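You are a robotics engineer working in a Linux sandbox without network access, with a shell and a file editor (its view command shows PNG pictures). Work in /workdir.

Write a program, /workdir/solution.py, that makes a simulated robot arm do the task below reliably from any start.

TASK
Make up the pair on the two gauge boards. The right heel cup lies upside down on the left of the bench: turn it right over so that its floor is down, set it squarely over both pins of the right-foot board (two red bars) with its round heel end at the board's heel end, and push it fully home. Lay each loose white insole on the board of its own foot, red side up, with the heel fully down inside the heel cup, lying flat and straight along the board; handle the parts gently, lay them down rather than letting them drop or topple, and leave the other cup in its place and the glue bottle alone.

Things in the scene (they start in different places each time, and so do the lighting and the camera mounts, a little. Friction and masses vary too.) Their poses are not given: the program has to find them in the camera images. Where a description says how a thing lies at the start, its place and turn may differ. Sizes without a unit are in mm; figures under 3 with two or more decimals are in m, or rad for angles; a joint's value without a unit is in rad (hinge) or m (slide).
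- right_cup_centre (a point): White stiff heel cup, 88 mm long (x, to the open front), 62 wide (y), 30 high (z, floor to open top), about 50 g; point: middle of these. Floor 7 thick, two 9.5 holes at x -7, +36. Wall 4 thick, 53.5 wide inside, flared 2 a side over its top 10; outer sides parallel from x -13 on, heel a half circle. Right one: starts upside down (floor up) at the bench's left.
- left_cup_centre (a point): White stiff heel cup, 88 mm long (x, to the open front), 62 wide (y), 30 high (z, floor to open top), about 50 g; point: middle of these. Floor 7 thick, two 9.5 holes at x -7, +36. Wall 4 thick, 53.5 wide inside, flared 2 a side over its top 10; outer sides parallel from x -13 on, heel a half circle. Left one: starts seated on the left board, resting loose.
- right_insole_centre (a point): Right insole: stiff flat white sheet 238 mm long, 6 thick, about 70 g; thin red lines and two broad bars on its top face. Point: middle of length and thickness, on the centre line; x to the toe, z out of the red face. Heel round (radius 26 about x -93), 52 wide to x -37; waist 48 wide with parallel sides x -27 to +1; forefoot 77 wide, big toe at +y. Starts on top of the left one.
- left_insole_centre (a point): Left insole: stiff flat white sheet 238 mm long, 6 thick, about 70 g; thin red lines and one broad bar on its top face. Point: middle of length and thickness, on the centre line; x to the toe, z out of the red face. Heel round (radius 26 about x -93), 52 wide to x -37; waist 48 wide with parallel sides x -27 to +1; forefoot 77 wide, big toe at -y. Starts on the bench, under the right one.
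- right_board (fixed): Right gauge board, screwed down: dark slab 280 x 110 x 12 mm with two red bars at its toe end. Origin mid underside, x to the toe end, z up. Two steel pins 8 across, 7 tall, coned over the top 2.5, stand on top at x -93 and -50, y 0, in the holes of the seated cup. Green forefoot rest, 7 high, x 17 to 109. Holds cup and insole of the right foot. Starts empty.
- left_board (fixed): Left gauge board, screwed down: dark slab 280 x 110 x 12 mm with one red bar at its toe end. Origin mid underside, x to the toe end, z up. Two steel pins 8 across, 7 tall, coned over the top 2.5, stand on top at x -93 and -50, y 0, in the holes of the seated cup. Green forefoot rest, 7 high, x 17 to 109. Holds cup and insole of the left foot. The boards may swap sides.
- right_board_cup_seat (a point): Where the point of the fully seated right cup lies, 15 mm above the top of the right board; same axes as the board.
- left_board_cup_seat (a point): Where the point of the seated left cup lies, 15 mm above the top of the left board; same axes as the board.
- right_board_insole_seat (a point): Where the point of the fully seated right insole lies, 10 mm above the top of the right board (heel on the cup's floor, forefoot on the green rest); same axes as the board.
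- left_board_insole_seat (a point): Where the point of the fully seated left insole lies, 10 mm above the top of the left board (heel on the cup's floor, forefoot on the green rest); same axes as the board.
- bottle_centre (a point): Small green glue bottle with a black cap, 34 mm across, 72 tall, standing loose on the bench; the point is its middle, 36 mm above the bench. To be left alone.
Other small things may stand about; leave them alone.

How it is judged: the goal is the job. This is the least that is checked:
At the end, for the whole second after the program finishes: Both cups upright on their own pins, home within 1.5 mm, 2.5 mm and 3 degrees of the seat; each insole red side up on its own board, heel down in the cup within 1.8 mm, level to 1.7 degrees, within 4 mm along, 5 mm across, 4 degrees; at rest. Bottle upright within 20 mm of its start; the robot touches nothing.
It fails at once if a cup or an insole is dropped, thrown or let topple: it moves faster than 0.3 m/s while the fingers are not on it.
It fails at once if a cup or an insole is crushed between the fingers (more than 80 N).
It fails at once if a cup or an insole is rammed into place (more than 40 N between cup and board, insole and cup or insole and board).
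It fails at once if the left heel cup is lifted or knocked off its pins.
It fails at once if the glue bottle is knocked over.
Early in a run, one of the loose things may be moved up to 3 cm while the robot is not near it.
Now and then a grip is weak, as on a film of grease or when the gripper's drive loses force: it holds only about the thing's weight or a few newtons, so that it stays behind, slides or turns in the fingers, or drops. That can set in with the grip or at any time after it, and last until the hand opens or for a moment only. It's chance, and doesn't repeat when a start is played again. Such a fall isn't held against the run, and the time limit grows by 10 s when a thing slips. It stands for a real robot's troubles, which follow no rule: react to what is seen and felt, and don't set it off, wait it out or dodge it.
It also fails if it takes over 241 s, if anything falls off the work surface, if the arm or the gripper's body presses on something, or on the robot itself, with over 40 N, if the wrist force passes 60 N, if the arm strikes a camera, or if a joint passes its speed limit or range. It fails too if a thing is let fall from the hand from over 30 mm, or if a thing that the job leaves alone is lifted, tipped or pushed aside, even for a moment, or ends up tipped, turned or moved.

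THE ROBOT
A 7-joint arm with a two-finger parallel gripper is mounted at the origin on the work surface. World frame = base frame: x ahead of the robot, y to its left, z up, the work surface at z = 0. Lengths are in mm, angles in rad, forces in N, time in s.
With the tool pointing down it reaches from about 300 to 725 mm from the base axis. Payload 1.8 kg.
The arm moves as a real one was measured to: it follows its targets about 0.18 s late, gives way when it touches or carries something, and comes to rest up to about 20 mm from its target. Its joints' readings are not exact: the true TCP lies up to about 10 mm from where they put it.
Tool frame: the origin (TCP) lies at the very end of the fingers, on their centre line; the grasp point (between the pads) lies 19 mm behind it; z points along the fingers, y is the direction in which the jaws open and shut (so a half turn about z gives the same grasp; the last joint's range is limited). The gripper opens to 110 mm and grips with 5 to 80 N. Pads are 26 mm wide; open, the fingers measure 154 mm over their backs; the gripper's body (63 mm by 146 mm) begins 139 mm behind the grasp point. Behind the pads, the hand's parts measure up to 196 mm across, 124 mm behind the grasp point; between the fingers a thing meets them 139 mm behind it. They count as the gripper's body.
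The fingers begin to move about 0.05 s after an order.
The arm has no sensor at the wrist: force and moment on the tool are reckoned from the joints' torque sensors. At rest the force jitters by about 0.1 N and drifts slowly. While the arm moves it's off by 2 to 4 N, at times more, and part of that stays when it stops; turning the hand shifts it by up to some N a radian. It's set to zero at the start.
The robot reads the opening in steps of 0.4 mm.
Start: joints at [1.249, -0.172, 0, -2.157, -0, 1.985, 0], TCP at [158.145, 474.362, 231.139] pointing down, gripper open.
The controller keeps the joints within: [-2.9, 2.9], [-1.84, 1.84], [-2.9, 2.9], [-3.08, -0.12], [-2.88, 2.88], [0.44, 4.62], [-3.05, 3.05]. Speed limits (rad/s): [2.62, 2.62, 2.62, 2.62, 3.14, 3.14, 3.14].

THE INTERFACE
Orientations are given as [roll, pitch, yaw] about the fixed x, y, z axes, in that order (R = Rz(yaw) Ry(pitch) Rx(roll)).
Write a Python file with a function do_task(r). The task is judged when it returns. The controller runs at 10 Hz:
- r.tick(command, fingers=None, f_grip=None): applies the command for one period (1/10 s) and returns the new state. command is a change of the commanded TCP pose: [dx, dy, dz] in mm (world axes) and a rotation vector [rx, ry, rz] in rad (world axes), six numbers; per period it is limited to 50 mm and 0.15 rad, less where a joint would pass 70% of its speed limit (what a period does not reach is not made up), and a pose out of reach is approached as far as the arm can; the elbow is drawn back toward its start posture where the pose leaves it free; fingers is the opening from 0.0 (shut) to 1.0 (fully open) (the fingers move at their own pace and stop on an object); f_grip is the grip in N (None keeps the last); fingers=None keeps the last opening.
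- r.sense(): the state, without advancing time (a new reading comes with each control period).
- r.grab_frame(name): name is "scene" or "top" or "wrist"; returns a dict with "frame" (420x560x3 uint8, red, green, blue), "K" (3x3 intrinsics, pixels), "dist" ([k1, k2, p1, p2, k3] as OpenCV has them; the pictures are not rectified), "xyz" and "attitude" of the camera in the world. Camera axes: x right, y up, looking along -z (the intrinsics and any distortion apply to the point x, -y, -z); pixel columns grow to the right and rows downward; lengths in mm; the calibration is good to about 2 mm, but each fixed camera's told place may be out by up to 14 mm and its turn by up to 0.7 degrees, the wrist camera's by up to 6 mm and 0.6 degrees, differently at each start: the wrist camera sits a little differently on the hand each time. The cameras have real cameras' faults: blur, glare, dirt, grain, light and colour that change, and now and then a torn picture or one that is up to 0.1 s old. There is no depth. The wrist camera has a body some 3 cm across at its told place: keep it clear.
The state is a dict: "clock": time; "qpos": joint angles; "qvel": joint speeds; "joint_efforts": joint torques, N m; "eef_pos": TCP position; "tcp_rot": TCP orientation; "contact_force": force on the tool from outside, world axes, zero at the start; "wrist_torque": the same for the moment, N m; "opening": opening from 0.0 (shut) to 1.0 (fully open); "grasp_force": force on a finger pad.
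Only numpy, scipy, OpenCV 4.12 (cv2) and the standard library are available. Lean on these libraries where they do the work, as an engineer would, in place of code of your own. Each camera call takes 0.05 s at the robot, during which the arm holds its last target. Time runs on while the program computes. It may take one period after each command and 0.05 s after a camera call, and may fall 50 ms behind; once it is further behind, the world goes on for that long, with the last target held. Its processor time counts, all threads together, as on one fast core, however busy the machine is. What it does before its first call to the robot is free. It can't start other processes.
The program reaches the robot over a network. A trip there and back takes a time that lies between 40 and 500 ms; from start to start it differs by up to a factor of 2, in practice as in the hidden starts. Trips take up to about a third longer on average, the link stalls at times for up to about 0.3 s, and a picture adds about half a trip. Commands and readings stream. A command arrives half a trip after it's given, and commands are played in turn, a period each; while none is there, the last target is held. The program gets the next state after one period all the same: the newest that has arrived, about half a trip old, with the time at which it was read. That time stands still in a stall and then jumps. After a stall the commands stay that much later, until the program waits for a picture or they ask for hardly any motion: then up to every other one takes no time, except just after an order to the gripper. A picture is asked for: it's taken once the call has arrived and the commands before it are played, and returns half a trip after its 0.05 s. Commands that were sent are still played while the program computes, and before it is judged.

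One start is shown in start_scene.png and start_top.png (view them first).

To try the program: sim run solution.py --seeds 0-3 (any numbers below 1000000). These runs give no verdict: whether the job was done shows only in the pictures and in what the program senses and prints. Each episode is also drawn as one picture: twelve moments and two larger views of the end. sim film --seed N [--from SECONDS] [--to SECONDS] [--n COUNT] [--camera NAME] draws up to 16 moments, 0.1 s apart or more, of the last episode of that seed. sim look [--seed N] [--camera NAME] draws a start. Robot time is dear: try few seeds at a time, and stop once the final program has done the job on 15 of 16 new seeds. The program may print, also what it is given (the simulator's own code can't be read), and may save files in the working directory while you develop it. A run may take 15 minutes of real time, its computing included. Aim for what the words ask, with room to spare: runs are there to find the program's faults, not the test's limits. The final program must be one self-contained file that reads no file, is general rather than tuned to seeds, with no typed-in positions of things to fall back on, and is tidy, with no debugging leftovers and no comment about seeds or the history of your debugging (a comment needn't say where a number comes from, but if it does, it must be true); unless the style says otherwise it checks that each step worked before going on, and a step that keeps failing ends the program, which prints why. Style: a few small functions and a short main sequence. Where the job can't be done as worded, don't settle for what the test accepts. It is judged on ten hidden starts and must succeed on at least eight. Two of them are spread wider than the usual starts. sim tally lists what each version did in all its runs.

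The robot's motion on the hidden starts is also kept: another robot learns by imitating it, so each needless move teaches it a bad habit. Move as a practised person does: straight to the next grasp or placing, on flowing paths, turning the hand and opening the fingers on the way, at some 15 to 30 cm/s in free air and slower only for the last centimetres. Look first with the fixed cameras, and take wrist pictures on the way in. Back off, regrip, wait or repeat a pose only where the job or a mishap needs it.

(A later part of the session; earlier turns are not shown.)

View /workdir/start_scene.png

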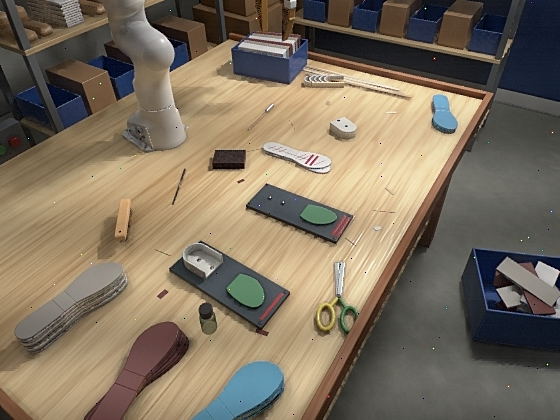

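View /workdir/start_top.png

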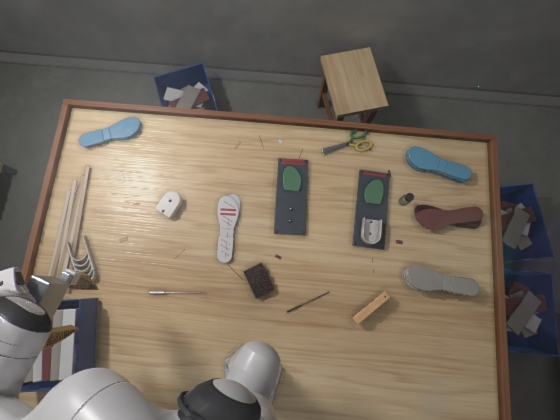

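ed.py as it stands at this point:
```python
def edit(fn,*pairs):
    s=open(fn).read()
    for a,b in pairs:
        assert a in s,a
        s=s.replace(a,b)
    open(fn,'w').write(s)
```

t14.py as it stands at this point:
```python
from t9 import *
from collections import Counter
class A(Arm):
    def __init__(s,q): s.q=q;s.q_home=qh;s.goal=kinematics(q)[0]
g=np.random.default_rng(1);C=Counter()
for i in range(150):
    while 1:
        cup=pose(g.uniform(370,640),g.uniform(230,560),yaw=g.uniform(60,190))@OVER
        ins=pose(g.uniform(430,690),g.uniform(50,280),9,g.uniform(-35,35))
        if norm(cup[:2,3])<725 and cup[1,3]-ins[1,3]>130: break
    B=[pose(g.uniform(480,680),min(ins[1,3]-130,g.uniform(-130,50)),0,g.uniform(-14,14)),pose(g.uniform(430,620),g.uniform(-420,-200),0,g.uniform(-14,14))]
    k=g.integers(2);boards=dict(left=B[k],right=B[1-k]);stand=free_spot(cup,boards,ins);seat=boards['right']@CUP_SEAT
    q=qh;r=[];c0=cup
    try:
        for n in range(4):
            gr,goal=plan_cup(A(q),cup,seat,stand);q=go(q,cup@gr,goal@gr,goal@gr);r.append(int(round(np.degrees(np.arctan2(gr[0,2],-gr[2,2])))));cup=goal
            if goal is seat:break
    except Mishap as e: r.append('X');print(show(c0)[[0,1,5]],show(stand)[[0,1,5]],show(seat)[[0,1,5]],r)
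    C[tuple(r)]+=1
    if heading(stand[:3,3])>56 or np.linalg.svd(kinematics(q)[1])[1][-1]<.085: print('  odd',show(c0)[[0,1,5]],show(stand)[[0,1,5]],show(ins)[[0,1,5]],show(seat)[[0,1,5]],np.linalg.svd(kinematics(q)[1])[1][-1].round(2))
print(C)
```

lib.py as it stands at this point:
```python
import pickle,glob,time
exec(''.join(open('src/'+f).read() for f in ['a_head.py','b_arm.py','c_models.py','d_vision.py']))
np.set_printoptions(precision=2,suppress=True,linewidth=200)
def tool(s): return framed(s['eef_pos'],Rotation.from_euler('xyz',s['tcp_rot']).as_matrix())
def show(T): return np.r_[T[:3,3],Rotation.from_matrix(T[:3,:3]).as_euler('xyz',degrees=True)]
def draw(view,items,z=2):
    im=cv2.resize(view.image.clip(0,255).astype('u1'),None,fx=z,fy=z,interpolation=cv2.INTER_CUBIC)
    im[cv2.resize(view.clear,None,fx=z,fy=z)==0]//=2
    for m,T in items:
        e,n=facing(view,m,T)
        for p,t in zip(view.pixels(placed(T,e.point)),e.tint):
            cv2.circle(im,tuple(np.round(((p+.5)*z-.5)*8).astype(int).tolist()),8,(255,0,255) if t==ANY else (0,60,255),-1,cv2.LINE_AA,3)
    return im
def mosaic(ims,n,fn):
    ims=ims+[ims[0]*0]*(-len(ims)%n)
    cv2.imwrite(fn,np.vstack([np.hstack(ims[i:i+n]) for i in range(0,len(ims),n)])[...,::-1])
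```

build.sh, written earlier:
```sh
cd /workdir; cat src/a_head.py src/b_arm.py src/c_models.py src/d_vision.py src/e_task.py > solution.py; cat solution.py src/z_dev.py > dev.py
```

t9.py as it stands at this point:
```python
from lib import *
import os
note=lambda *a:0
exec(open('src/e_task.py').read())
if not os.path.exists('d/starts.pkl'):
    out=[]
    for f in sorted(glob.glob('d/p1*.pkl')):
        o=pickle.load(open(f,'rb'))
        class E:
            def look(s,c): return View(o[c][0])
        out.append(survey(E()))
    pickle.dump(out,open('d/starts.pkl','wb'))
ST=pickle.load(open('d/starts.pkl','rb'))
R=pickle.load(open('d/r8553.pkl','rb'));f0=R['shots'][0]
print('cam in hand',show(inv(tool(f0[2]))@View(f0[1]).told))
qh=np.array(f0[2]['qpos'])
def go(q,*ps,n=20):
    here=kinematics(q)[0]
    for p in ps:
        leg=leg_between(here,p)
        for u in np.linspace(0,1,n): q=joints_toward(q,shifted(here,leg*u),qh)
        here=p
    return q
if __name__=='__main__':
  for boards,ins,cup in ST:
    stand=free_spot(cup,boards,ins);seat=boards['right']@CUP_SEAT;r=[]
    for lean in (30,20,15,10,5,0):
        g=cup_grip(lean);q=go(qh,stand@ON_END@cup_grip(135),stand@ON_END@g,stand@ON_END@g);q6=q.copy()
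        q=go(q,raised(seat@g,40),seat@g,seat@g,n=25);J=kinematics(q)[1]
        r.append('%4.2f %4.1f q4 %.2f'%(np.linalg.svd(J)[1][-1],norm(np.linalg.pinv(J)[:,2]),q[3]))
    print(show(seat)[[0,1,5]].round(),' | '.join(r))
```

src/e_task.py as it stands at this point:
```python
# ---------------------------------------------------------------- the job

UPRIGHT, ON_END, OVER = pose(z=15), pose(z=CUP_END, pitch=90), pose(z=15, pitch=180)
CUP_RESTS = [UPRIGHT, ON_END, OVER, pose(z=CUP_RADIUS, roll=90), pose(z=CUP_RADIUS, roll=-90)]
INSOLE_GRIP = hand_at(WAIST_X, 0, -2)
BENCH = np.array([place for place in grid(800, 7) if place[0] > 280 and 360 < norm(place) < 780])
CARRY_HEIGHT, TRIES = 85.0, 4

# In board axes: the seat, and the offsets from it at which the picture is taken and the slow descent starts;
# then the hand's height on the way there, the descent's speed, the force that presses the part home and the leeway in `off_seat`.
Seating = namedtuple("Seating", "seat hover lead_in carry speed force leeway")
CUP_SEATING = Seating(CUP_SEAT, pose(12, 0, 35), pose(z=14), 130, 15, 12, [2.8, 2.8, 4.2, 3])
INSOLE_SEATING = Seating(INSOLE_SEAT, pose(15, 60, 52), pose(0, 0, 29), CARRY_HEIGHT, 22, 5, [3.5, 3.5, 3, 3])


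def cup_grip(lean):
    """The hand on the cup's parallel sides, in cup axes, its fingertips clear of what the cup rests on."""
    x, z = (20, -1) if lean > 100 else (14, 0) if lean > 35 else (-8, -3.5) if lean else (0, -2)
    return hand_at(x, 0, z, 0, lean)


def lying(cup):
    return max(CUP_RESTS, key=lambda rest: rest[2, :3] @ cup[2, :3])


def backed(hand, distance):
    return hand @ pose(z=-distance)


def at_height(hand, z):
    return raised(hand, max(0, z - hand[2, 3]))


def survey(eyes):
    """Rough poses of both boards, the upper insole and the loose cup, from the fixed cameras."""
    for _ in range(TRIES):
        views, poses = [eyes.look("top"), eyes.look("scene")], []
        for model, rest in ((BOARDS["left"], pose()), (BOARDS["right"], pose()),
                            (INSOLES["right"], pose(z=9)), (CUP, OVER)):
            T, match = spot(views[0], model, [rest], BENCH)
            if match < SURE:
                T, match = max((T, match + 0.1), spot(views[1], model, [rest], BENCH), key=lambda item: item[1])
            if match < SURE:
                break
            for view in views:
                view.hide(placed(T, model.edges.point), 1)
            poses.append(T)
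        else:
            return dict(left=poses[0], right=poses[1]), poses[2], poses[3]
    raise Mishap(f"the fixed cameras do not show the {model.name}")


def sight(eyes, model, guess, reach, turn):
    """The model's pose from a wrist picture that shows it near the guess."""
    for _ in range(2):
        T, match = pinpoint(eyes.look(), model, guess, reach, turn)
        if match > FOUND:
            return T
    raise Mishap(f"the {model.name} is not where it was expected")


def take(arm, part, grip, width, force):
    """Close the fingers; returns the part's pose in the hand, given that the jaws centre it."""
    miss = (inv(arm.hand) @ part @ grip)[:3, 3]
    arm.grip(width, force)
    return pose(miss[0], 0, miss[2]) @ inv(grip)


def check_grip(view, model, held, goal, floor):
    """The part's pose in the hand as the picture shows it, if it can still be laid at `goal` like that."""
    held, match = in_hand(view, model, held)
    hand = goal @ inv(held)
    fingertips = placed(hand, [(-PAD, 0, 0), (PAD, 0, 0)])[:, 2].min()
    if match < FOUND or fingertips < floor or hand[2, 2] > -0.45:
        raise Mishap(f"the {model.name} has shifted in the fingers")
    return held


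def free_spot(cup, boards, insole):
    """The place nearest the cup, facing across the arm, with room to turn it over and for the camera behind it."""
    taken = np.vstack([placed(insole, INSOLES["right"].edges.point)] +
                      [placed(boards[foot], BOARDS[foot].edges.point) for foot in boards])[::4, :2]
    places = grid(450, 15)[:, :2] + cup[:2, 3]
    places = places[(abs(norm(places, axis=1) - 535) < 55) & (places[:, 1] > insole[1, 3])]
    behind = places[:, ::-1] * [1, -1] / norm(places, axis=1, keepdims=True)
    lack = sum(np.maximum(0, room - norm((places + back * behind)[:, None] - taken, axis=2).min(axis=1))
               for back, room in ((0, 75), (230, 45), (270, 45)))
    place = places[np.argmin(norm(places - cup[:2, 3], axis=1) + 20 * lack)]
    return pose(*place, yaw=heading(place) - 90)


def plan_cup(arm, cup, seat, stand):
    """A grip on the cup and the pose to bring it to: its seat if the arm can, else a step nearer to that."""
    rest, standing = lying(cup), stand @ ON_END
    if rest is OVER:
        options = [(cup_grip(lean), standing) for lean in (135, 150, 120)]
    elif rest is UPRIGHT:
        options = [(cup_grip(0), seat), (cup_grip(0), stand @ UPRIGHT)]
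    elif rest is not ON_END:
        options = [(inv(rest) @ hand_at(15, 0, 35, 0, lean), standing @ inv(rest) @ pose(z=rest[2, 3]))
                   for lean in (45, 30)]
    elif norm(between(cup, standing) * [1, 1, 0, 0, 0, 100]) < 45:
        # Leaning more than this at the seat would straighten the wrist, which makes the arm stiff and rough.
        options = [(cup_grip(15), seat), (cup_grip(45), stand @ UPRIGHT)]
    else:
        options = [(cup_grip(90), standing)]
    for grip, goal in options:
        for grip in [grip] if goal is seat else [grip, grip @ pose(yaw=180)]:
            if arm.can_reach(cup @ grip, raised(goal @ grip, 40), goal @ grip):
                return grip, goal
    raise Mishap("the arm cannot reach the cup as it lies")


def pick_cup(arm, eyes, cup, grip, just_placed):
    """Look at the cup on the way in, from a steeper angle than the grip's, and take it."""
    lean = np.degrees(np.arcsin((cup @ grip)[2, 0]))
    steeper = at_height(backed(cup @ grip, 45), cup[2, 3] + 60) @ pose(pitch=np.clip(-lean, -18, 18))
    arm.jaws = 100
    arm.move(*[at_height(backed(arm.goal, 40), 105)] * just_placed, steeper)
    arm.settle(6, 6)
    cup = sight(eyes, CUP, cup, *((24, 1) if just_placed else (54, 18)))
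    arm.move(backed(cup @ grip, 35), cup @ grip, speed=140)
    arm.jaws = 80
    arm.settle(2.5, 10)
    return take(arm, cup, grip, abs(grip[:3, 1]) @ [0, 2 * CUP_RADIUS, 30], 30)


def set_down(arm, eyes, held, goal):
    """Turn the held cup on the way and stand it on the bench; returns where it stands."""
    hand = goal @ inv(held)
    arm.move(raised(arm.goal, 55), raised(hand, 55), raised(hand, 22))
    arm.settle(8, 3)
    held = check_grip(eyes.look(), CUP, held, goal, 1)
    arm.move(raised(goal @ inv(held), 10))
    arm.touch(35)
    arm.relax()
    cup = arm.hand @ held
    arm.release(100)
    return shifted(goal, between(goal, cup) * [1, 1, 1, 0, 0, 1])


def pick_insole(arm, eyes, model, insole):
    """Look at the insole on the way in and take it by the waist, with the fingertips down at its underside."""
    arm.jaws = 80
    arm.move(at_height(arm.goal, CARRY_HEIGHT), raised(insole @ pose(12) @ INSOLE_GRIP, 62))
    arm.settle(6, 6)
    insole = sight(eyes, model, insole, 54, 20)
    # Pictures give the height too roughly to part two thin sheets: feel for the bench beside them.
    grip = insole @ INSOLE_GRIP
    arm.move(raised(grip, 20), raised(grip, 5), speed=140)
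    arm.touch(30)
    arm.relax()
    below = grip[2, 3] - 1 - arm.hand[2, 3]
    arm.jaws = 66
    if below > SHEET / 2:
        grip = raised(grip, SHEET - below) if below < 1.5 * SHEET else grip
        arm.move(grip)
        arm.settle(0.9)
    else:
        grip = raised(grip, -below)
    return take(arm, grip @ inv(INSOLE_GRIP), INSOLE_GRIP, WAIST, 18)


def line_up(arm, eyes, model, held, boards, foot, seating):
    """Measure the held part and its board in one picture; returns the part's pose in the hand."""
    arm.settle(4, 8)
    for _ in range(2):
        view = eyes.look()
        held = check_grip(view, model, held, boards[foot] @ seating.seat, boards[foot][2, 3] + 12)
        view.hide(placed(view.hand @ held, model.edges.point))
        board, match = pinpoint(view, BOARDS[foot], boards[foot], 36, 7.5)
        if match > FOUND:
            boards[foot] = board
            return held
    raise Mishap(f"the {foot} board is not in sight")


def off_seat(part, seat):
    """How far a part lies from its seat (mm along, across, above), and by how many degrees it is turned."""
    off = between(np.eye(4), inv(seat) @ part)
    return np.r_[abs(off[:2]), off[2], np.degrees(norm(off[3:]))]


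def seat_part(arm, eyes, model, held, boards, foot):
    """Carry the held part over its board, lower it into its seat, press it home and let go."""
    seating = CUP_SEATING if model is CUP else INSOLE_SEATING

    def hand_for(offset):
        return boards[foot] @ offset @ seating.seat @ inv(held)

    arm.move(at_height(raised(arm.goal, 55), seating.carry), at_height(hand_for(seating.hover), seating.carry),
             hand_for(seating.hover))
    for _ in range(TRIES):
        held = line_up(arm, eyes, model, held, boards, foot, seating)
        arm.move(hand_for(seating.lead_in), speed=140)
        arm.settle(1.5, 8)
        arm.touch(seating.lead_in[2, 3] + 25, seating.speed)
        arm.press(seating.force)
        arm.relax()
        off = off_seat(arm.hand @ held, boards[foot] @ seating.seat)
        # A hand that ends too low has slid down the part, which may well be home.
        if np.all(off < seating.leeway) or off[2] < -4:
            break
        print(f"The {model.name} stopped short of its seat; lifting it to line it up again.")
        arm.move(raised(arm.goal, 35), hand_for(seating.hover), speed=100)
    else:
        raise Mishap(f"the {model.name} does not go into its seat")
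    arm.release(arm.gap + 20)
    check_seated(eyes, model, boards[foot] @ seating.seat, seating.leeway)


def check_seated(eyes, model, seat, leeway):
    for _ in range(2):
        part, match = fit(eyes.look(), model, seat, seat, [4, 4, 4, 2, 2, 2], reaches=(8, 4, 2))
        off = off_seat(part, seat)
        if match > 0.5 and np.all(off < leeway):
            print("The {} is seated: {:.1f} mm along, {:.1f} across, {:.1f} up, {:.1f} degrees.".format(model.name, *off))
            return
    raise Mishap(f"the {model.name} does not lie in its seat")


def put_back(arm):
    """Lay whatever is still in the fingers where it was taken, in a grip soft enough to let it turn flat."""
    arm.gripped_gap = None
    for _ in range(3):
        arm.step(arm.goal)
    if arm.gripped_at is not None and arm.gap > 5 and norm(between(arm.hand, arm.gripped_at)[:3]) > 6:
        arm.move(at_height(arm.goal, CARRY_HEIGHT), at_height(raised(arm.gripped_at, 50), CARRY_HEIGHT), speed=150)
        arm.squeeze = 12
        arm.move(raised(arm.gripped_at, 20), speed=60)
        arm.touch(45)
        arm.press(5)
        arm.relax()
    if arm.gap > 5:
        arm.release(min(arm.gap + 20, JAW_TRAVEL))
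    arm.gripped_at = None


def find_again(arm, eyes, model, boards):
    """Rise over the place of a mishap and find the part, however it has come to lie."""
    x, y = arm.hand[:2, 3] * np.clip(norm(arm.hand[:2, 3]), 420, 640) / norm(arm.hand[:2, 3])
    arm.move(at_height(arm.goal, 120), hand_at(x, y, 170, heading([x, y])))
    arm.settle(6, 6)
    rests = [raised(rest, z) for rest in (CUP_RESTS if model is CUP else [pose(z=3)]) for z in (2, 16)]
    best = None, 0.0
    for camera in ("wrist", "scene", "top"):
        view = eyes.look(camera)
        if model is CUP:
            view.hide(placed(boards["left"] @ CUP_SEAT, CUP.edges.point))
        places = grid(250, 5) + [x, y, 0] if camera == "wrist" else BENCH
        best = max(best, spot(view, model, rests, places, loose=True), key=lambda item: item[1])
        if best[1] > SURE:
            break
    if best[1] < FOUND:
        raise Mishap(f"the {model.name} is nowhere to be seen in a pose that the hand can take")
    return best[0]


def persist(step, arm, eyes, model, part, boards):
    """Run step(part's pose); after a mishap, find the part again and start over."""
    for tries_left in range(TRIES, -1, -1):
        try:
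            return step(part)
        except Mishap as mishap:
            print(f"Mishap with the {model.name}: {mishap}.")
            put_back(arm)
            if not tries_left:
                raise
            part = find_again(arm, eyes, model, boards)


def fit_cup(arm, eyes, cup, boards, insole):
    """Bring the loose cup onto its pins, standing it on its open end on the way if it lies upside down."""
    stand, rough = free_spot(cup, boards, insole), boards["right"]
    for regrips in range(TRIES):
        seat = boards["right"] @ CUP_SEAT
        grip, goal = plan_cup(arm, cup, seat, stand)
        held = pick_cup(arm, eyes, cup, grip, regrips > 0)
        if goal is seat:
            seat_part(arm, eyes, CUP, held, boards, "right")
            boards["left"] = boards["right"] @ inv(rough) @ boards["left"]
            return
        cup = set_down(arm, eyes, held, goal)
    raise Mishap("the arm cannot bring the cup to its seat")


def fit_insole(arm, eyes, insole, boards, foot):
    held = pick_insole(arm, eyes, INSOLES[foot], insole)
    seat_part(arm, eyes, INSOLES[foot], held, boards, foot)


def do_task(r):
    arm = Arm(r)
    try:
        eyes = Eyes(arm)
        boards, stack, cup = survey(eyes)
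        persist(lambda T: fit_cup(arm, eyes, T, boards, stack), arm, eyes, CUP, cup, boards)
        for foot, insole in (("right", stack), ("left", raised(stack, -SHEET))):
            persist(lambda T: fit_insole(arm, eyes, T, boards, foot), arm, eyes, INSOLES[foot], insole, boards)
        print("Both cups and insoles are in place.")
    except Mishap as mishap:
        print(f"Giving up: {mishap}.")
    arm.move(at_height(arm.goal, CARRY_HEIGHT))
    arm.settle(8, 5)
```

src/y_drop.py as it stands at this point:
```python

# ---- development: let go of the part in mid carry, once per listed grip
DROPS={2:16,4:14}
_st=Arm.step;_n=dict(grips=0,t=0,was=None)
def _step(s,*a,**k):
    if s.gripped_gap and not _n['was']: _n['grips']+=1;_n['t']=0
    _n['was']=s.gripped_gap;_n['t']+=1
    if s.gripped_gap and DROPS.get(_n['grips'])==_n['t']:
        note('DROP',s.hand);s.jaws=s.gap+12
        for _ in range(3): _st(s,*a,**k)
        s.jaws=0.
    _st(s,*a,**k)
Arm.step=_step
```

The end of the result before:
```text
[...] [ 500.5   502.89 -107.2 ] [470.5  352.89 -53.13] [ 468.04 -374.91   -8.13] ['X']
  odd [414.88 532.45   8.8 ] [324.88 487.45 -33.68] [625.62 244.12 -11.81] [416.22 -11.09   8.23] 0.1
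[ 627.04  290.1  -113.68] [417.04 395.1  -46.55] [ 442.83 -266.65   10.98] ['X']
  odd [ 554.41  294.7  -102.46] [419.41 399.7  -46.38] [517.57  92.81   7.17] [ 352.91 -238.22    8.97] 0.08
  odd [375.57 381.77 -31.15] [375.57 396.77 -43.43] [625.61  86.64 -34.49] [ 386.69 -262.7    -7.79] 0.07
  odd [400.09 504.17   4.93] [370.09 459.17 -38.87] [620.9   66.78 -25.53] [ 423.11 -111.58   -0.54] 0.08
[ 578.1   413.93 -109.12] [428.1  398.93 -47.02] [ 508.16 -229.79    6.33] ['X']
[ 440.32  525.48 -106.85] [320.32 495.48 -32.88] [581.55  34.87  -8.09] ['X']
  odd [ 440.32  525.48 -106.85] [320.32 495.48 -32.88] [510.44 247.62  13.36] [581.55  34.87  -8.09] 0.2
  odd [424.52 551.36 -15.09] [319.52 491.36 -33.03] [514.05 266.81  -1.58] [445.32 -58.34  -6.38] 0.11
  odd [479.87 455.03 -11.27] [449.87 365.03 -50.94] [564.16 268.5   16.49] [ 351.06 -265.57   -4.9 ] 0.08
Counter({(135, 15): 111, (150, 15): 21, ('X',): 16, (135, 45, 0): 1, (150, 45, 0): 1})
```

```bash
cd /workdir && python3 - <<'E'
from ed import *
edit('src/e_task.py',("for lean in (135, 150, 120)]","for lean in (135, 150, 120)] + [(cup_grip(180), stand @ OVER)]"))
edit('src/y_drop.py',("{2:16,4:14}","{1:17,4:14,6:19}"))
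E
python3 t14.py | grep -v odd; sh build.sh; cat dev.py src/y_drop.py > drop.py; sed 's/{1:17,4:14,6:19}/{3:14,5:21}/' drop.py > drop2.py; (sim run drop2.py --seeds 14;  sim run drop.py --seeds 16) 2>&1 | cut -c1-150
```

```text
cam in hand [  74.61    1.3  -220.41  -12.95   -0.05   90.01]
Counter({(135, 15): 111, (150, 15): 21, (180, 135, 15): 16, (135, 45, 0): 1, (150, 45, 0): 1})
seed 14: ran (80.68 s, 3.51 s of it while the program computed)
  peaks (forces smoothed over 0.04 s; joint_speed as a share of its limit): {'wrist_N': 14.0, 'joint_speed': 0.47}
  printed:
      5.2 #33 pinpoint heel cup [484.73 437.48  18.71 179.96   0.47 106.16] 0.89
      6.9 #49 settle 2.2 n=3 [-0.57  1.62  0.18 -0.11 -0.08  0.26]
      7.5 #55 grip 59.57 30.0 [ 1.08  1.46  2.03  0.16  0.03 -0.02] [-0.83  0.48 -0.33]
     11.0 #87 in_hand heel cup [2.39 0.34 2.03 0.55 0.66 0.81] 0.67
     12.7 #103 touch [467.57 351.29  28.2 ] [-0.08  0.07  9.62] [-0.08  0.84  2.08]
     16.6 #139 pinpoint heel cup [ 469.25  334.45   43.13  -55.93   89.3  -110.18] 0.65
     18.6 #158 settle 2.2 n=5 [ 2.02  0.63  1.73  0.24 -0.04  0.14]
     19.2 #164 grip 59.22 30.0 [ 0.25 -0.61  0.55  0.05  0.06  0.08] [0.52 0.86 0.22]
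     23.4 #202 in_hand heel cup [-0.71  0.11  4.7  -0.3   0.64  0.82] 0.77
     23.4 #202 pinpoint right board [624.82 -44.47   5.57  -0.08  -0.62   1.41] 0.8
     24.8 #215 settle 1.5 n=3 [-0.98  0.76 -1.32  0.03  0.18  0.07]
     26.1 #228 touch [528.94 -46.82  33.6 ] [0.8  0.01 5.56] [-2.54  0.74  3.06]
     27.1 #238 pressed [ 0.24  0.05 -0.36  0.15] [-0.39  0.53 10.51]
     27.6 #241 check [ 0.47 -0.    0.4   0.21 -0.33 -0.11] 0.81
    The heel cup is seated: 0.5 mm along, 0.0 across, 0.4 up, 0.4 degrees.
     30.6 #267 pinpoint right insole [661.52 232.98  12.91   0.22  -0.77  -6.13] 0.94
     33.0 #289 touch [648.35 234.05   4.73] [-0.27 -0.32  4.  ] [-1.35  0.16  2.82]
     35.4 #313 settle 2.0 n=15 [-0.2  -0.08 -0.65  0.01 -0.02 -0.02]
     36.1 #320 grip 45.55 18.17 [-0.01 -0.5  -0.58 -0.01 -0.02 -0.01] [-0.43  0.03  0.27]
     37.4 #333 DROP [643.23 163.4   94.81 179.78  -0.54  -3.71]
    Mishap with the right insole: it slipped in the fingers.
     40.1 #357 spot right insole [644.24  47.99   6.55  -0.57  -0.47  -0.01] 0.98
     42.7 #373 pinpoint right insole [642.17  50.71   6.4   -0.08  -0.72   0.07] 0.98
     44.9 #394 touch [630.66  50.13  15.45] [ 1.47 -0.57 18.21] [-3.07  1.14 10.88]
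     47.1 #416 touch [627.96  50.85   4.32] [-1.24  0.15  5.44] [-1.97  0.28  3.15]
     47.9 #424 grip 45.55 18.61 [ 0.13 -0.89 -0.01 -0.03 -0.01 -0.07] [0.61 0.29 2.48]
     50.1 #443 in_hand right insole [-0.77 -0.22  0.62  0.1   0.13 -0.8 ] 0.96
     50.1 #443 pinpoint right board [623.4  -44.06   5.75  -0.22  -0.62   0.97] 0.8
     51.7 #458 settle 1.5 n=2 [-0.4   1.11 -1.04  0.02 -0.    0.06]
     53.4 #475 touch [603.33 -45.31  23.03] [-0.07 -1.06  6.22] [-3.18 -0.01  7.34]
     54.2 #483 pressed [ 0.04  0.93 -2.18  0.16] [-2.31  0.34  4.27]
     54.8 #486 check [ 0.15 -0.99 -1.87  0.11 -0.14 -0.22] 0.86
    The right insole is seated: 0.1 mm along, 1.0 across, -1.9 up, 0.3 degrees.
     57.6 #511 pinpoint left insole [645.87 234.64   6.96   0.41  -1.11 -10.97] 0.97
     59.6 #530 touch [632.3  236.56   4.61] [-0.85 -0.56  5.39] [-1.41  0.4   4.85]
     60.4 #538 grip 45.55 18.22 [ 1.24 -2.75  0.25 -0.07 -0.05 -0.27] [-0.21 -0.24  1.06]
     62.4 #558 DROP [561.05 -15.21  96.27 179.8   -0.81  -4.45]
    Mishap with the left insole: it slipped in the fingers.
     65.2 #583 spot left insole [ 534.98 -136.69   13.87    8.72    0.51   -8.04] 0.98
     67.7 #599 pinpoint left insole [ 532.03 -134.09   13.61    8.9     0.65   -8.05] 0.97
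     69.9 #620 touch [ 518.75 -132.04    9.79] [-0.43 -0.08  5.  ] [-1.9   0.82  4.9 ]
     70.7 #628 grip 45.55 18.37 [ 0.97  1.95  0.79  0.06 -0.1   0.14] [-0.01  1.82  2.13]
     73.1 #649 in_hand left insole [-0.74  0.02 -0.58  0.02 -0.28  0.32] 0.96
     73.1 #649 pinpoint left board [ 489.79 -365.27    5.98   -0.65   -0.42    3.29] 0.81
     74.8 #665 settle 1.5 n=3 [ 0.05  0.09 -2.39  0.07  0.18  0.07]
     76.5 #682 touch [ 471.22 -366.12   22.32] [ 0.39 -0.25  6.49] [-0.45  1.21  5.18]
     77.3 #690 pressed [ 0.35  0.07 -2.01  0.16] [-0.64  1.15  5.67]
     77.8 #693 check [ 0.4  -0.15 -1.95  0.23  0.06 -0.01] 0.81
    The left insole is seated: 0.4 mm along, 0.2 across, -2.0 up, 0.2 degrees.
    Both cups and insoles are in place.
    max force 14
    rec 7581
seed 14 drawn, picture: /workdir/pics/film_40_14.png
1 run
seed 16: ran (96.3 s, 6.21 s of it while the program computed)
  peaks (forces smoothed over 0.04 s; joint_speed as a share of its limit): {'wrist_N': 11.32, 'joint_speed': 0.46}
  printed:
      4.7 #26 pinpoint heel cup [ 430.21  513.01   18.11 -179.37    0.71  161.13] 0.84
      6.8 #46 settle 2.2 n=7 [ 0.57  1.54  0.12  0.13 -0.17  0.13]
      7.5 #53 grip 59.57 30.01 [-0.31 -0.19 -0.17 -0.01 -0.03  0.15] [-2.64  1.11  1.24]
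      9.1 #69 DROP [399.2  518.47  72.54 175.97  15.44 -25.73]
    Mishap with the heel cup: it slipped in the fingers.
     13.3 #107 spot heel cup [ 390.2   437.76   20.51 -178.68   -1.17  152.44] 0.87
     18.4 #129 pinpoint heel cup [ 390.92  432.64   17.33 -179.55    0.83  152.98] 0.87
     20.5 #150 settle 2.2 n=8 [0.6  1.75 1.21 0.18 0.1  0.03]
     21.2 #157 grip 59.57 30.0 [-0.13  0.03  0.43  0.    0.05  0.02] [-2.26  1.89  2.59]
     24.7 #188 in_hand heel cup [-0.17  0.18  0.62  0.28  0.42  0.32] 0.77
     26.5 #206 touch [388.34 439.7   31.12] [ 0.12  0.13 13.29] [-1.88  1.96  1.99]
     30.6 #244 pinpoint heel cup [ 393.69  423.26   43.44  -83.63   89.74 -125.9 ] 0.52
     32.8 #265 settle 2.2 n=7 [1.42 0.63 2.05 0.23 0.01 0.12]
     33.5 #272 grip 59.22 30.0 [-0.19 -0.68  0.37 -0.03  0.04  0.08] [-1.62  1.86  2.75]
     37.9 #311 in_hand heel cup [-0.71  0.01  4.83  0.01  0.18  1.02] 0.8
     37.9 #311 pinpoint right board [685.05 -31.12   6.35  -0.21  -0.51   3.55] 0.79
     39.4 #324 settle 1.5 n=3 [-0.88 -0.85 -0.68 -0.05  0.13 -0.03]
     40.8 #338 touch [588.44 -36.97  35.35] [0.19 0.15 7.85] [-3.5   1.38  2.63]
     41.8 #348 pressed [0.28 0.32 0.39 0.15] [-3.19  1.66 10.91]
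     42.6 #352 check [-0.26  0.31  0.88  0.45 -0.46  0.1 ] 0.81
    The heel cup is seated: 0.2 mm along, 0.3 across, 0.9 up, 0.6 degrees.
     45.2 #373 pinpoint right insole [563.07 179.23  13.06   0.07  -0.53 -13.13] 0.95
     47.6 #396 touch [550.89 182.43   3.86] [0.46 0.25 4.42] [-3.55  1.39  5.78]
     48.8 #408 settle 2.0 n=3 [ 1.47 -0.34  0.46 -0.03 -0.21 -0.03]
     49.6 #416 grip 43.8 16.96 [ 0.92  0.11  0.37  0.03 -0.12 -0.02] [-3.33  1.11  1.2 ]
     50.9 #429 DROP [590.68 127.19  96.67 179.89  -0.76  -7.38]
    Mishap with the right insole: it slipped in the fingers.
     54.0 #456 spot right insole [670.24  59.71  13.3  -10.13  -1.35  -0.39] 0.97
     56.7 #473 pinpoint right insole [669.11  63.73  13.52 -10.06  -1.85  -0.24] 0.97
     59.1 #496 touch [655.57  63.59  10.79] [-0.61  0.15 11.16] [-3.34 -0.26  5.06]
     60.0 #505 grip 44.15 18.0 [ 0.16  1.78 -0.57  0.07 -0.05  0.05] [-1.77  0.9  -0.55]
     62.1 #523 in_hand right insole [-1.04 -0.06 -0.1   0.68 -0.56 -0.  ] 0.94
     62.1 #523 pinpoint right board [683.31 -30.53   6.76   0.02  -0.69   3.18] 0.79
     63.9 #539 settle 1.5 n=3 [-0.86  1.15 -0.57  0.2   0.05  0.04]
     65.7 #557 touch [664.73 -31.81  23.64] [ 0.41 -0.1   8.87] [-4.26  1.3   3.79]
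     66.5 #565 pressed [ 0.29  0.28 -1.84  0.16] [-4.5   2.35  5.07]
     67.1 #568 check [ 0.41 -0.24 -1.42 -0.47  0.01  0.01] 0.85
    The right insole is seated: 0.4 mm along, 0.3 across, -1.4 up, 0.5 degrees.
     69.5 #589 pinpoint left insole [571.12 177.2    7.99  -0.02  -0.93  -2.76] 0.97
     71.7 #610 touch [558.83 178.53   3.63] [0.66 0.7  6.35] [-5.04  0.7   4.19]
     72.6 #619 grip 44.15 18.37 [ 0.49 -0.49  0.46 -0.1  -0.11  0.07] [-3.64  0.92  1.47]
     74.4 #637 DROP [550.91 -16.69  95.13 179.66  -0.8   -2.97]
    Mishap with the left insole: it slipped in the fingers.
     77.2 #662 spot left insole [ 552.55 -142.8     6.62   -0.81   -0.64   -0.68] 0.97
     79.9 #678 pinpoint left insole [ 551.49 -139.12    7.47   -0.01   -0.69   -0.54] 0.97
     82.5 #703 touch [ 539.59 -141.29    3.94] [ 1.07 -2.29 13.13] [-4.14  1.03  4.89]
    The grip feels weak; taking hold again.
     84.9 #728 grip 44.15 18.09 [ 0.42  0.21 -0.17  0.   -0.08  0.02] [-2.72  0.39  1.41]
     87.7 #751 in_hand left insole [-0.54 -0.12 -0.54  0.25 -0.59 -0.29] 0.96
     87.7 #751 pinpoint left board [ 533.58 -413.19    7.19   -0.66   -0.33   -3.59] 0.79
     89.4 #767 settle 1.5 n=3 [ 0.25  0.52 -2.3   0.03  0.21  0.1 ]
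     91.3 #786 touch [ 516.7  -411.88   23.42] [ 0.58 -0.25 10.82] [-3.75  0.72  5.62]
     92.1 #794 pressed [ 0.77  0.15 -2.24  0.16] [-4.15  0.55  6.9 ]
     93.1 #799 check [ 0.84 -0.31 -1.74  0.22 -0.04 -0.  ] 0.81
    The left insole is seated: 0.9 mm along, 0.2 across, -1.7 up, 0.2 degrees.
    Both cups and insoles are in place.
    max force 12
    rec 8729
seed 16 drawn, picture: /workdir/pics/film_41_16.png
1 run
```

```bash
cd /workdir && python3 - <<'E'
from lib import *
R=pickle.load(open('d/r5339.pkl','rb'));S=[t[2] for t in R['ticks']]
t=np.array([s['clock'] for s in S]);P=np.array([s['eef_pos'] for s in S]);v=np.array([norm(1000*kinematics(s['qpos'])[1][:3]@s['qvel']) for s in S]);g=np.array([s['opening']*110 for s in S])
im=np.full((520,1700,3),255,'u1')
for k in range(0,66,2): cv2.line(im,(k*26,0),(k*26,520),(225,225,225));cv2.putText(im,str(k),(k*26,515),0,.4,(0,0,0))
for y in (100,200,300): cv2.line(im,(0,int(500-y*1.5)),(1700,int(500-y*1.5)),(225,225,225))
for y,c in ((v,(0,0,220)),(P[:,2],(220,0,0)),(g,(0,160,0))): cv2.polylines(im,[np.c_[t*26,500-y*1.5].astype('i4')],False,c,1,cv2.LINE_AA)
cv2.imwrite('d/a.png',im)
E
sed -n '/^# -* the job/,$p' solution.py; awk 'length>120{print FILENAME":"FNR": "length}' solution.py; wc solution.py
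```

View /workdir/d/a.png

```text
# ---------------------------------------------------------------- the job

UPRIGHT, ON_END, OVER = pose(z=15), pose(z=CUP_END, pitch=90), pose(z=15, pitch=180)
CUP_RESTS = [UPRIGHT, ON_END, OVER, pose(z=CUP_RADIUS, roll=90), pose(z=CUP_RADIUS, roll=-90)]
INSOLE_GRIP = hand_at(WAIST_X, 0, -2)
BENCH = np.array([place for place in grid(800, 7) if place[0] > 280 and 360 < norm(place) < 780])
CARRY_HEIGHT, TRIES = 95.0, 4

# In board axes: the seat, and the offsets from it at which the picture is taken and the slow descent starts;
# then the hand's height on the way there, the descent's speed, the force that presses the part home and the leeway in `off_seat`.
Seating = namedtuple("Seating", "seat hover lead_in carry speed force leeway")
CUP_SEATING = Seating(CUP_SEAT, pose(12, 0, 35), pose(z=14), 130, 15, 12, [2.8, 2.8, 4.2, 3])
INSOLE_SEATING = Seating(INSOLE_SEAT, pose(15, 60, 62), pose(0, 0, 29), CARRY_HEIGHT, 22, 5, [3.5, 3.5, 3, 3])


def cup_grip(lean):
    """The hand on the cup's parallel sides, in cup axes, its fingertips clear of what the cup rests on."""
    x, z = (20, -1) if lean > 100 else (14, 0) if lean > 35 else (-8, -3.5) if lean else (0, -2)
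    return hand_at(x, 0, z, 0, lean)


def lying(cup):
    return max(CUP_RESTS, key=lambda rest: rest[2, :3] @ cup[2, :3])


def backed(hand, distance):
    return hand @ pose(z=-distance)


def at_height(hand, z):
    return raised(hand, max(0, z - hand[2, 3]))


def survey(eyes):
    """Rough poses of both boards, the upper insole and the loose cup, from the fixed cameras."""
    for _ in range(TRIES):
        views, poses = [eyes.look("top"), eyes.look("scene")], []
        for model, rest in ((BOARDS["left"], pose()), (BOARDS["right"], pose()),
                            (INSOLES["right"], pose(z=9)), (CUP, OVER)):
            T, match = spot(views[0], model, [rest], BENCH)
            if match < SURE:
                T, match = max((T, match + 0.1), spot(views[1], model, [rest], BENCH), key=lambda item: item[1])
            if match < SURE:
                break
            for view in views:
                view.hide(placed(T, model.edges.point), 1)
            poses.append(T)
        else:
            return dict(left=poses[0], right=poses[1]), poses[2], poses[3]
    raise Mishap(f"the fixed cameras do not show the {model.name}")


def sight(eyes, model, guess, reach, turn):
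    """The model's pose from a wrist picture that shows it near the guess."""
    for _ in range(2):
        T, match = pinpoint(eyes.look(), model, guess, reach, turn)
        if match > FOUND:
            return T
    raise Mishap(f"the {model.name} is not where it was expected")


def take(arm, part, grip, width, force):
    """Close the fingers; returns the part's pose in the hand, given that the jaws centre it."""
    miss = (inv(arm.hand) @ part @ grip)[:3, 3]
    arm.grip(width, force)
    return pose(miss[0], 0, miss[2]) @ inv(grip)


def check_grip(view, model, held, goal, floor):
    """The part's pose in the hand as the picture shows it, if it can still be laid at `goal` like that."""
    held, match = in_hand(view, model, held)
    hand = goal @ inv(held)
    fingertips = placed(hand, [(-PAD, 0, 0), (PAD, 0, 0)])[:, 2].min()
    if match < FOUND or fingertips < floor or hand[2, 2] > -0.45:
        raise Mishap(f"the {model.name} has shifted in the fingers")
    return held


def free_spot(cup, boards, insole):
    """The place nearest the cup, facing across the arm, with room to turn it over and for the camera behind it."""
    taken = np.vstack([placed(insole, INSOLES["right"].edges.point)] +
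                      [placed(boards[foot], BOARDS[foot].edges.point) for foot in boards])[::4, :2]
    places = grid(450, 15)[:, :2] + cup[:2, 3]
    places = places[(abs(norm(places, axis=1) - 535) < 55) & (places[:, 1] > insole[1, 3])]
    behind = places[:, ::-1] * [1, -1] / norm(places, axis=1, keepdims=True)
    lack = sum(np.maximum(0, room - norm((places + back * behind)[:, None] - taken, axis=2).min(axis=1))
               for back, room in ((0, 75), (230, 45), (270, 45)))
    place = places[np.argmin(norm(places - cup[:2, 3], axis=1) + 20 * lack)]
    return pose(*place, yaw=heading(place) - 90)


def plan_cup(arm, cup, seat, stand):
    """A grip on the cup and the pose to bring it to: its seat if the arm can, else a step nearer to that."""
    rest, standing = lying(cup), stand @ ON_END
    if rest is OVER:
        options = [(cup_grip(lean), standing) for lean in (135, 150, 120)] + [(cup_grip(180), stand @ OVER)]
    elif rest is UPRIGHT:
        options = [(cup_grip(0), seat), (cup_grip(0), stand @ UPRIGHT)]
    elif rest is not ON_END:
        options = [(inv(rest) @ hand_at(15, 0, 35, 0, lean), standing @ inv(rest) @ pose(z=rest[2, 3]))
                   for lean in (45, 30)]
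    elif norm(between(cup, standing) * [1, 1, 0, 0, 0, 100]) < 45:
        # Leaning more than this at the seat would straighten the wrist, which makes the arm stiff and rough.
        options = [(cup_grip(15), seat), (cup_grip(45), stand @ UPRIGHT)]
    else:
        options = [(cup_grip(90), standing)]
    for grip, goal in options:
        for grip in [grip] if goal is seat else [grip, grip @ pose(yaw=180)]:
            if arm.can_reach(cup @ grip, raised(goal @ grip, 40), goal @ grip):
                return grip, goal
    raise Mishap("the arm cannot reach the cup as it lies")


def pick_cup(arm, eyes, cup, grip, just_placed):
    """Look at the cup on the way in, from a steeper angle than the grip's, and take it."""
    lean = np.degrees(np.arcsin((cup @ grip)[2, 0]))
    steeper = at_height(backed(cup @ grip, 45), cup[2, 3] + 60) @ pose(pitch=np.clip(-lean, -18, 18))
    arm.jaws = 100
    arm.move(*[at_height(backed(arm.goal, 40), 105)] * just_placed, steeper)
    arm.settle(6, 6, 6)
    cup = sight(eyes, CUP, cup, *((24, 1) if just_placed else (54, 18)))
    arm.move(backed(cup @ grip, 35), cup @ grip, speed=140)
    arm.jaws = 80
    arm.settle(2.2, 2.2, 10)
    return take(arm, cup, grip, abs(grip[:3, 1]) @ [0, 2 * CUP_RADIUS, 30], 30)


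def set_down(arm, eyes, held, goal):
    """Turn the held cup on the way and stand it on the bench; returns where it stands."""
    hand = goal @ inv(held)
    arm.move(raised(arm.goal, 55), raised(hand, 55), raised(hand, 22))
    arm.settle(8, 8, 3)
    held = check_grip(eyes.look(), CUP, held, goal, 1)
    arm.move(raised(goal @ inv(held), 10))
    arm.touch(35)
    arm.relax()
    cup = arm.hand @ held
    arm.release(100)
    return shifted(goal, between(goal, cup) * [1, 1, 1, 0, 0, 1])


def pick_insole(arm, eyes, model, insole):
    """Look at the insole on the way in and take it by the waist, with the fingertips down at its underside."""
    arm.jaws = 80
    arm.move(at_height(arm.goal, CARRY_HEIGHT), raised(insole @ pose(12) @ INSOLE_GRIP, 62))
    arm.settle(6, 6, 6)
    insole = sight(eyes, model, insole, 54, 20)
    # Pictures give the height too roughly to part two thin sheets: feel for the bench beside them.
    grip = insole @ INSOLE_GRIP
    arm.move(raised(grip, 20), raised(grip, 5), speed=140)
    for gap in (56, None):
        arm.touch(30)
        arm.relax()
        below = grip[2, 3] - 1 - arm.hand[2, 3]
        if below > -SHEET / 2:
            break
        if gap is None:
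            raise Mishap(f"there is no room for the fingers beside the {model.name}")
        arm.jaws = gap
        arm.move(raised(grip, 2 - below))
    arm.jaws = min(arm.jaws, 66)
    if below > SHEET / 2:
        grip = raised(grip, SHEET - below) if below < 1.5 * SHEET else grip
        arm.move(grip)
        arm.settle(2, 0.6, 15)
    else:
        grip = raised(grip, -below)
    return take(arm, grip @ inv(INSOLE_GRIP), INSOLE_GRIP, WAIST, 18)


def line_up(arm, eyes, model, held, boards, foot, seating):
    """Measure the held part and its board in one picture; returns the part's pose in the hand."""
    arm.settle(4, 4, 8)
    for _ in range(2):
        view = eyes.look()
        held = check_grip(view, model, held, boards[foot] @ seating.seat, boards[foot][2, 3] + 12)
        view.hide(placed(view.hand @ held, model.edges.point))
        board, match = pinpoint(view, BOARDS[foot], boards[foot], 36, 7.5)
        if match > FOUND:
            boards[foot] = board
            return held
    raise Mishap(f"the {foot} board is not in sight")


def off_seat(part, seat):
    """How far a part lies from its seat (mm along, across, above), and by how many degrees it is turned."""
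    off = between(np.eye(4), inv(seat) @ part)
    return np.r_[abs(off[:2]), off[2], np.degrees(norm(off[3:]))]


def seat_part(arm, eyes, model, held, boards, foot):
    """Carry the held part over its board, lower it into its seat, press it home and let go."""
    seating = CUP_SEATING if model is CUP else INSOLE_SEATING

    def hand_for(offset):
        return boards[foot] @ offset @ seating.seat @ inv(held)

    arm.move(at_height(raised(arm.goal, 55), seating.carry), at_height(hand_for(seating.hover), seating.carry),
             hand_for(seating.hover))
    for _ in range(TRIES):
        held = line_up(arm, eyes, model, held, boards, foot, seating)
        arm.move(hand_for(pose(z=seating.hover[2, 3] - 10)), hand_for(seating.lead_in), speed=180)
        arm.settle(1.5, 3, 8)
        arm.touch(seating.lead_in[2, 3] + 25, seating.speed)
        arm.press(seating.force)
        arm.relax()
        off = off_seat(arm.hand @ held, boards[foot] @ seating.seat)
        # A hand that ends too low has slid down the part, which may well be home.
        if np.all(off < seating.leeway) or off[2] < -4:
            break
        print(f"The {model.name} stopped short of its seat; lifting it to line it up again.")
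        arm.move(raised(arm.goal, 35), hand_for(seating.hover), speed=100)
    else:
        raise Mishap(f"the {model.name} does not go into its seat")
    arm.release(arm.gap + 20)
    check_seated(eyes, model, boards[foot] @ seating.seat, seating.leeway)


def check_seated(eyes, model, seat, leeway):
    for _ in range(2):
        part, match = fit(eyes.look(), model, seat, seat, [4, 4, 4, 2, 2, 2], reaches=(8, 4, 2))
        off = off_seat(part, seat)
        if match > 0.5 and np.all(off < leeway):
            print("The {} is seated: {:.1f} mm along, {:.1f} across, {:.1f} up, {:.1f} degrees.".format(model.name, *off))
            return
    raise Mishap(f"the {model.name} does not lie in its seat")


def put_back(arm):
    """Lay whatever is still in the fingers where it was taken, in a grip soft enough to let it turn flat."""
    arm.gripped_gap = None
    for _ in range(3):
        arm.step(arm.goal)
    if arm.gripped_at is not None and arm.gap > 5 and norm(between(arm.hand, arm.gripped_at)[:3]) > 6:
        arm.move(at_height(arm.goal, CARRY_HEIGHT), at_height(raised(arm.gripped_at, 50), CARRY_HEIGHT), speed=150)
        arm.squeeze = 12
        arm.move(raised(arm.gripped_at, 20), speed=60)
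        arm.touch(45)
        arm.press(5)
        arm.relax()
    if arm.gap > 5:
        arm.release(min(arm.gap + 20, JAW_TRAVEL))
    arm.gripped_at = None


def find_again(arm, eyes, model, boards):
    """Rise over the place of a mishap and find the part, however it has come to lie."""
    x, y = arm.hand[:2, 3] * np.clip(norm(arm.hand[:2, 3]), 420, 640) / norm(arm.hand[:2, 3])
    arm.jaws = 80
    arm.move(at_height(arm.goal, 120), hand_at(x, y, 170, heading([x, y])))
    arm.settle(6, 6, 6)
    rests = [raised(rest, z) for rest in (CUP_RESTS if model is CUP else [pose(z=3)]) for z in (2, 16)]
    best = None, 0.0
    for camera in ("wrist", "scene", "top"):
        view = eyes.look(camera)
        if model is CUP:
            view.hide(placed(boards["left"] @ CUP_SEAT, CUP.edges.point))
        places = grid(250, 5) + [x, y, 0] if camera == "wrist" else BENCH
        best = max(best, spot(view, model, rests, places, loose=True), key=lambda item: item[1])
        if best[1] > SURE:
            break
    if best[1] < FOUND:
        raise Mishap(f"the {model.name} is nowhere to be seen in a pose that the hand can take")
    return best[0]


def persist(step, arm, eyes, model, part, boards):
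    """Run step(part's pose); after a mishap, find the part again and start over."""
    for tries_left in range(TRIES, -1, -1):
        try:
            return step(part)
        except Mishap as mishap:
            print(f"Mishap with the {model.name}: {mishap}.")
            put_back(arm)
            if not tries_left:
                raise
            part = find_again(arm, eyes, model, boards)


def fit_cup(arm, eyes, cup, boards, insole):
    """Bring the loose cup onto its pins, standing it on its open end on the way if it lies upside down."""
    stand, rough = free_spot(cup, boards, insole), boards["right"]
    for regrips in range(TRIES):
        seat = boards["right"] @ CUP_SEAT
        grip, goal = plan_cup(arm, cup, seat, stand)
        held = pick_cup(arm, eyes, cup, grip, regrips > 0)
        if goal is seat:
            seat_part(arm, eyes, CUP, held, boards, "right")
            boards["left"] = boards["right"] @ inv(rough) @ boards["left"]
            return
        cup = set_down(arm, eyes, held, goal)
    raise Mishap("the arm cannot bring the cup to its seat")


def fit_insole(arm, eyes, insole, boards, foot):
    held = pick_insole(arm, eyes, INSOLES[foot], insole)
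    seat_part(arm, eyes, INSOLES[foot], held, boards, foot)


def do_task(r):
    arm = Arm(r)
    try:
        eyes = Eyes(arm)
        boards, stack, cup = survey(eyes)
        persist(lambda T: fit_cup(arm, eyes, T, boards, stack), arm, eyes, CUP, cup, boards)
        for foot, insole in (("right", stack), ("left", raised(stack, -SHEET))):
            persist(lambda T: fit_insole(arm, eyes, T, boards, foot), arm, eyes, INSOLES[foot], insole, boards)
        print("Both cups and insoles are in place.")
    except Mishap as mishap:
        print(f"Giving up: {mishap}.")
    arm.move(at_height(arm.goal, CARRY_HEIGHT))
    arm.settle(8, 8, 5)
solution.py:381: 122
solution.py:401: 132
solution.py:586: 122
solution.py:628: 122
solution.py:642: 130
solution.py:856: 122
  944  5791 44849 solution.py
```

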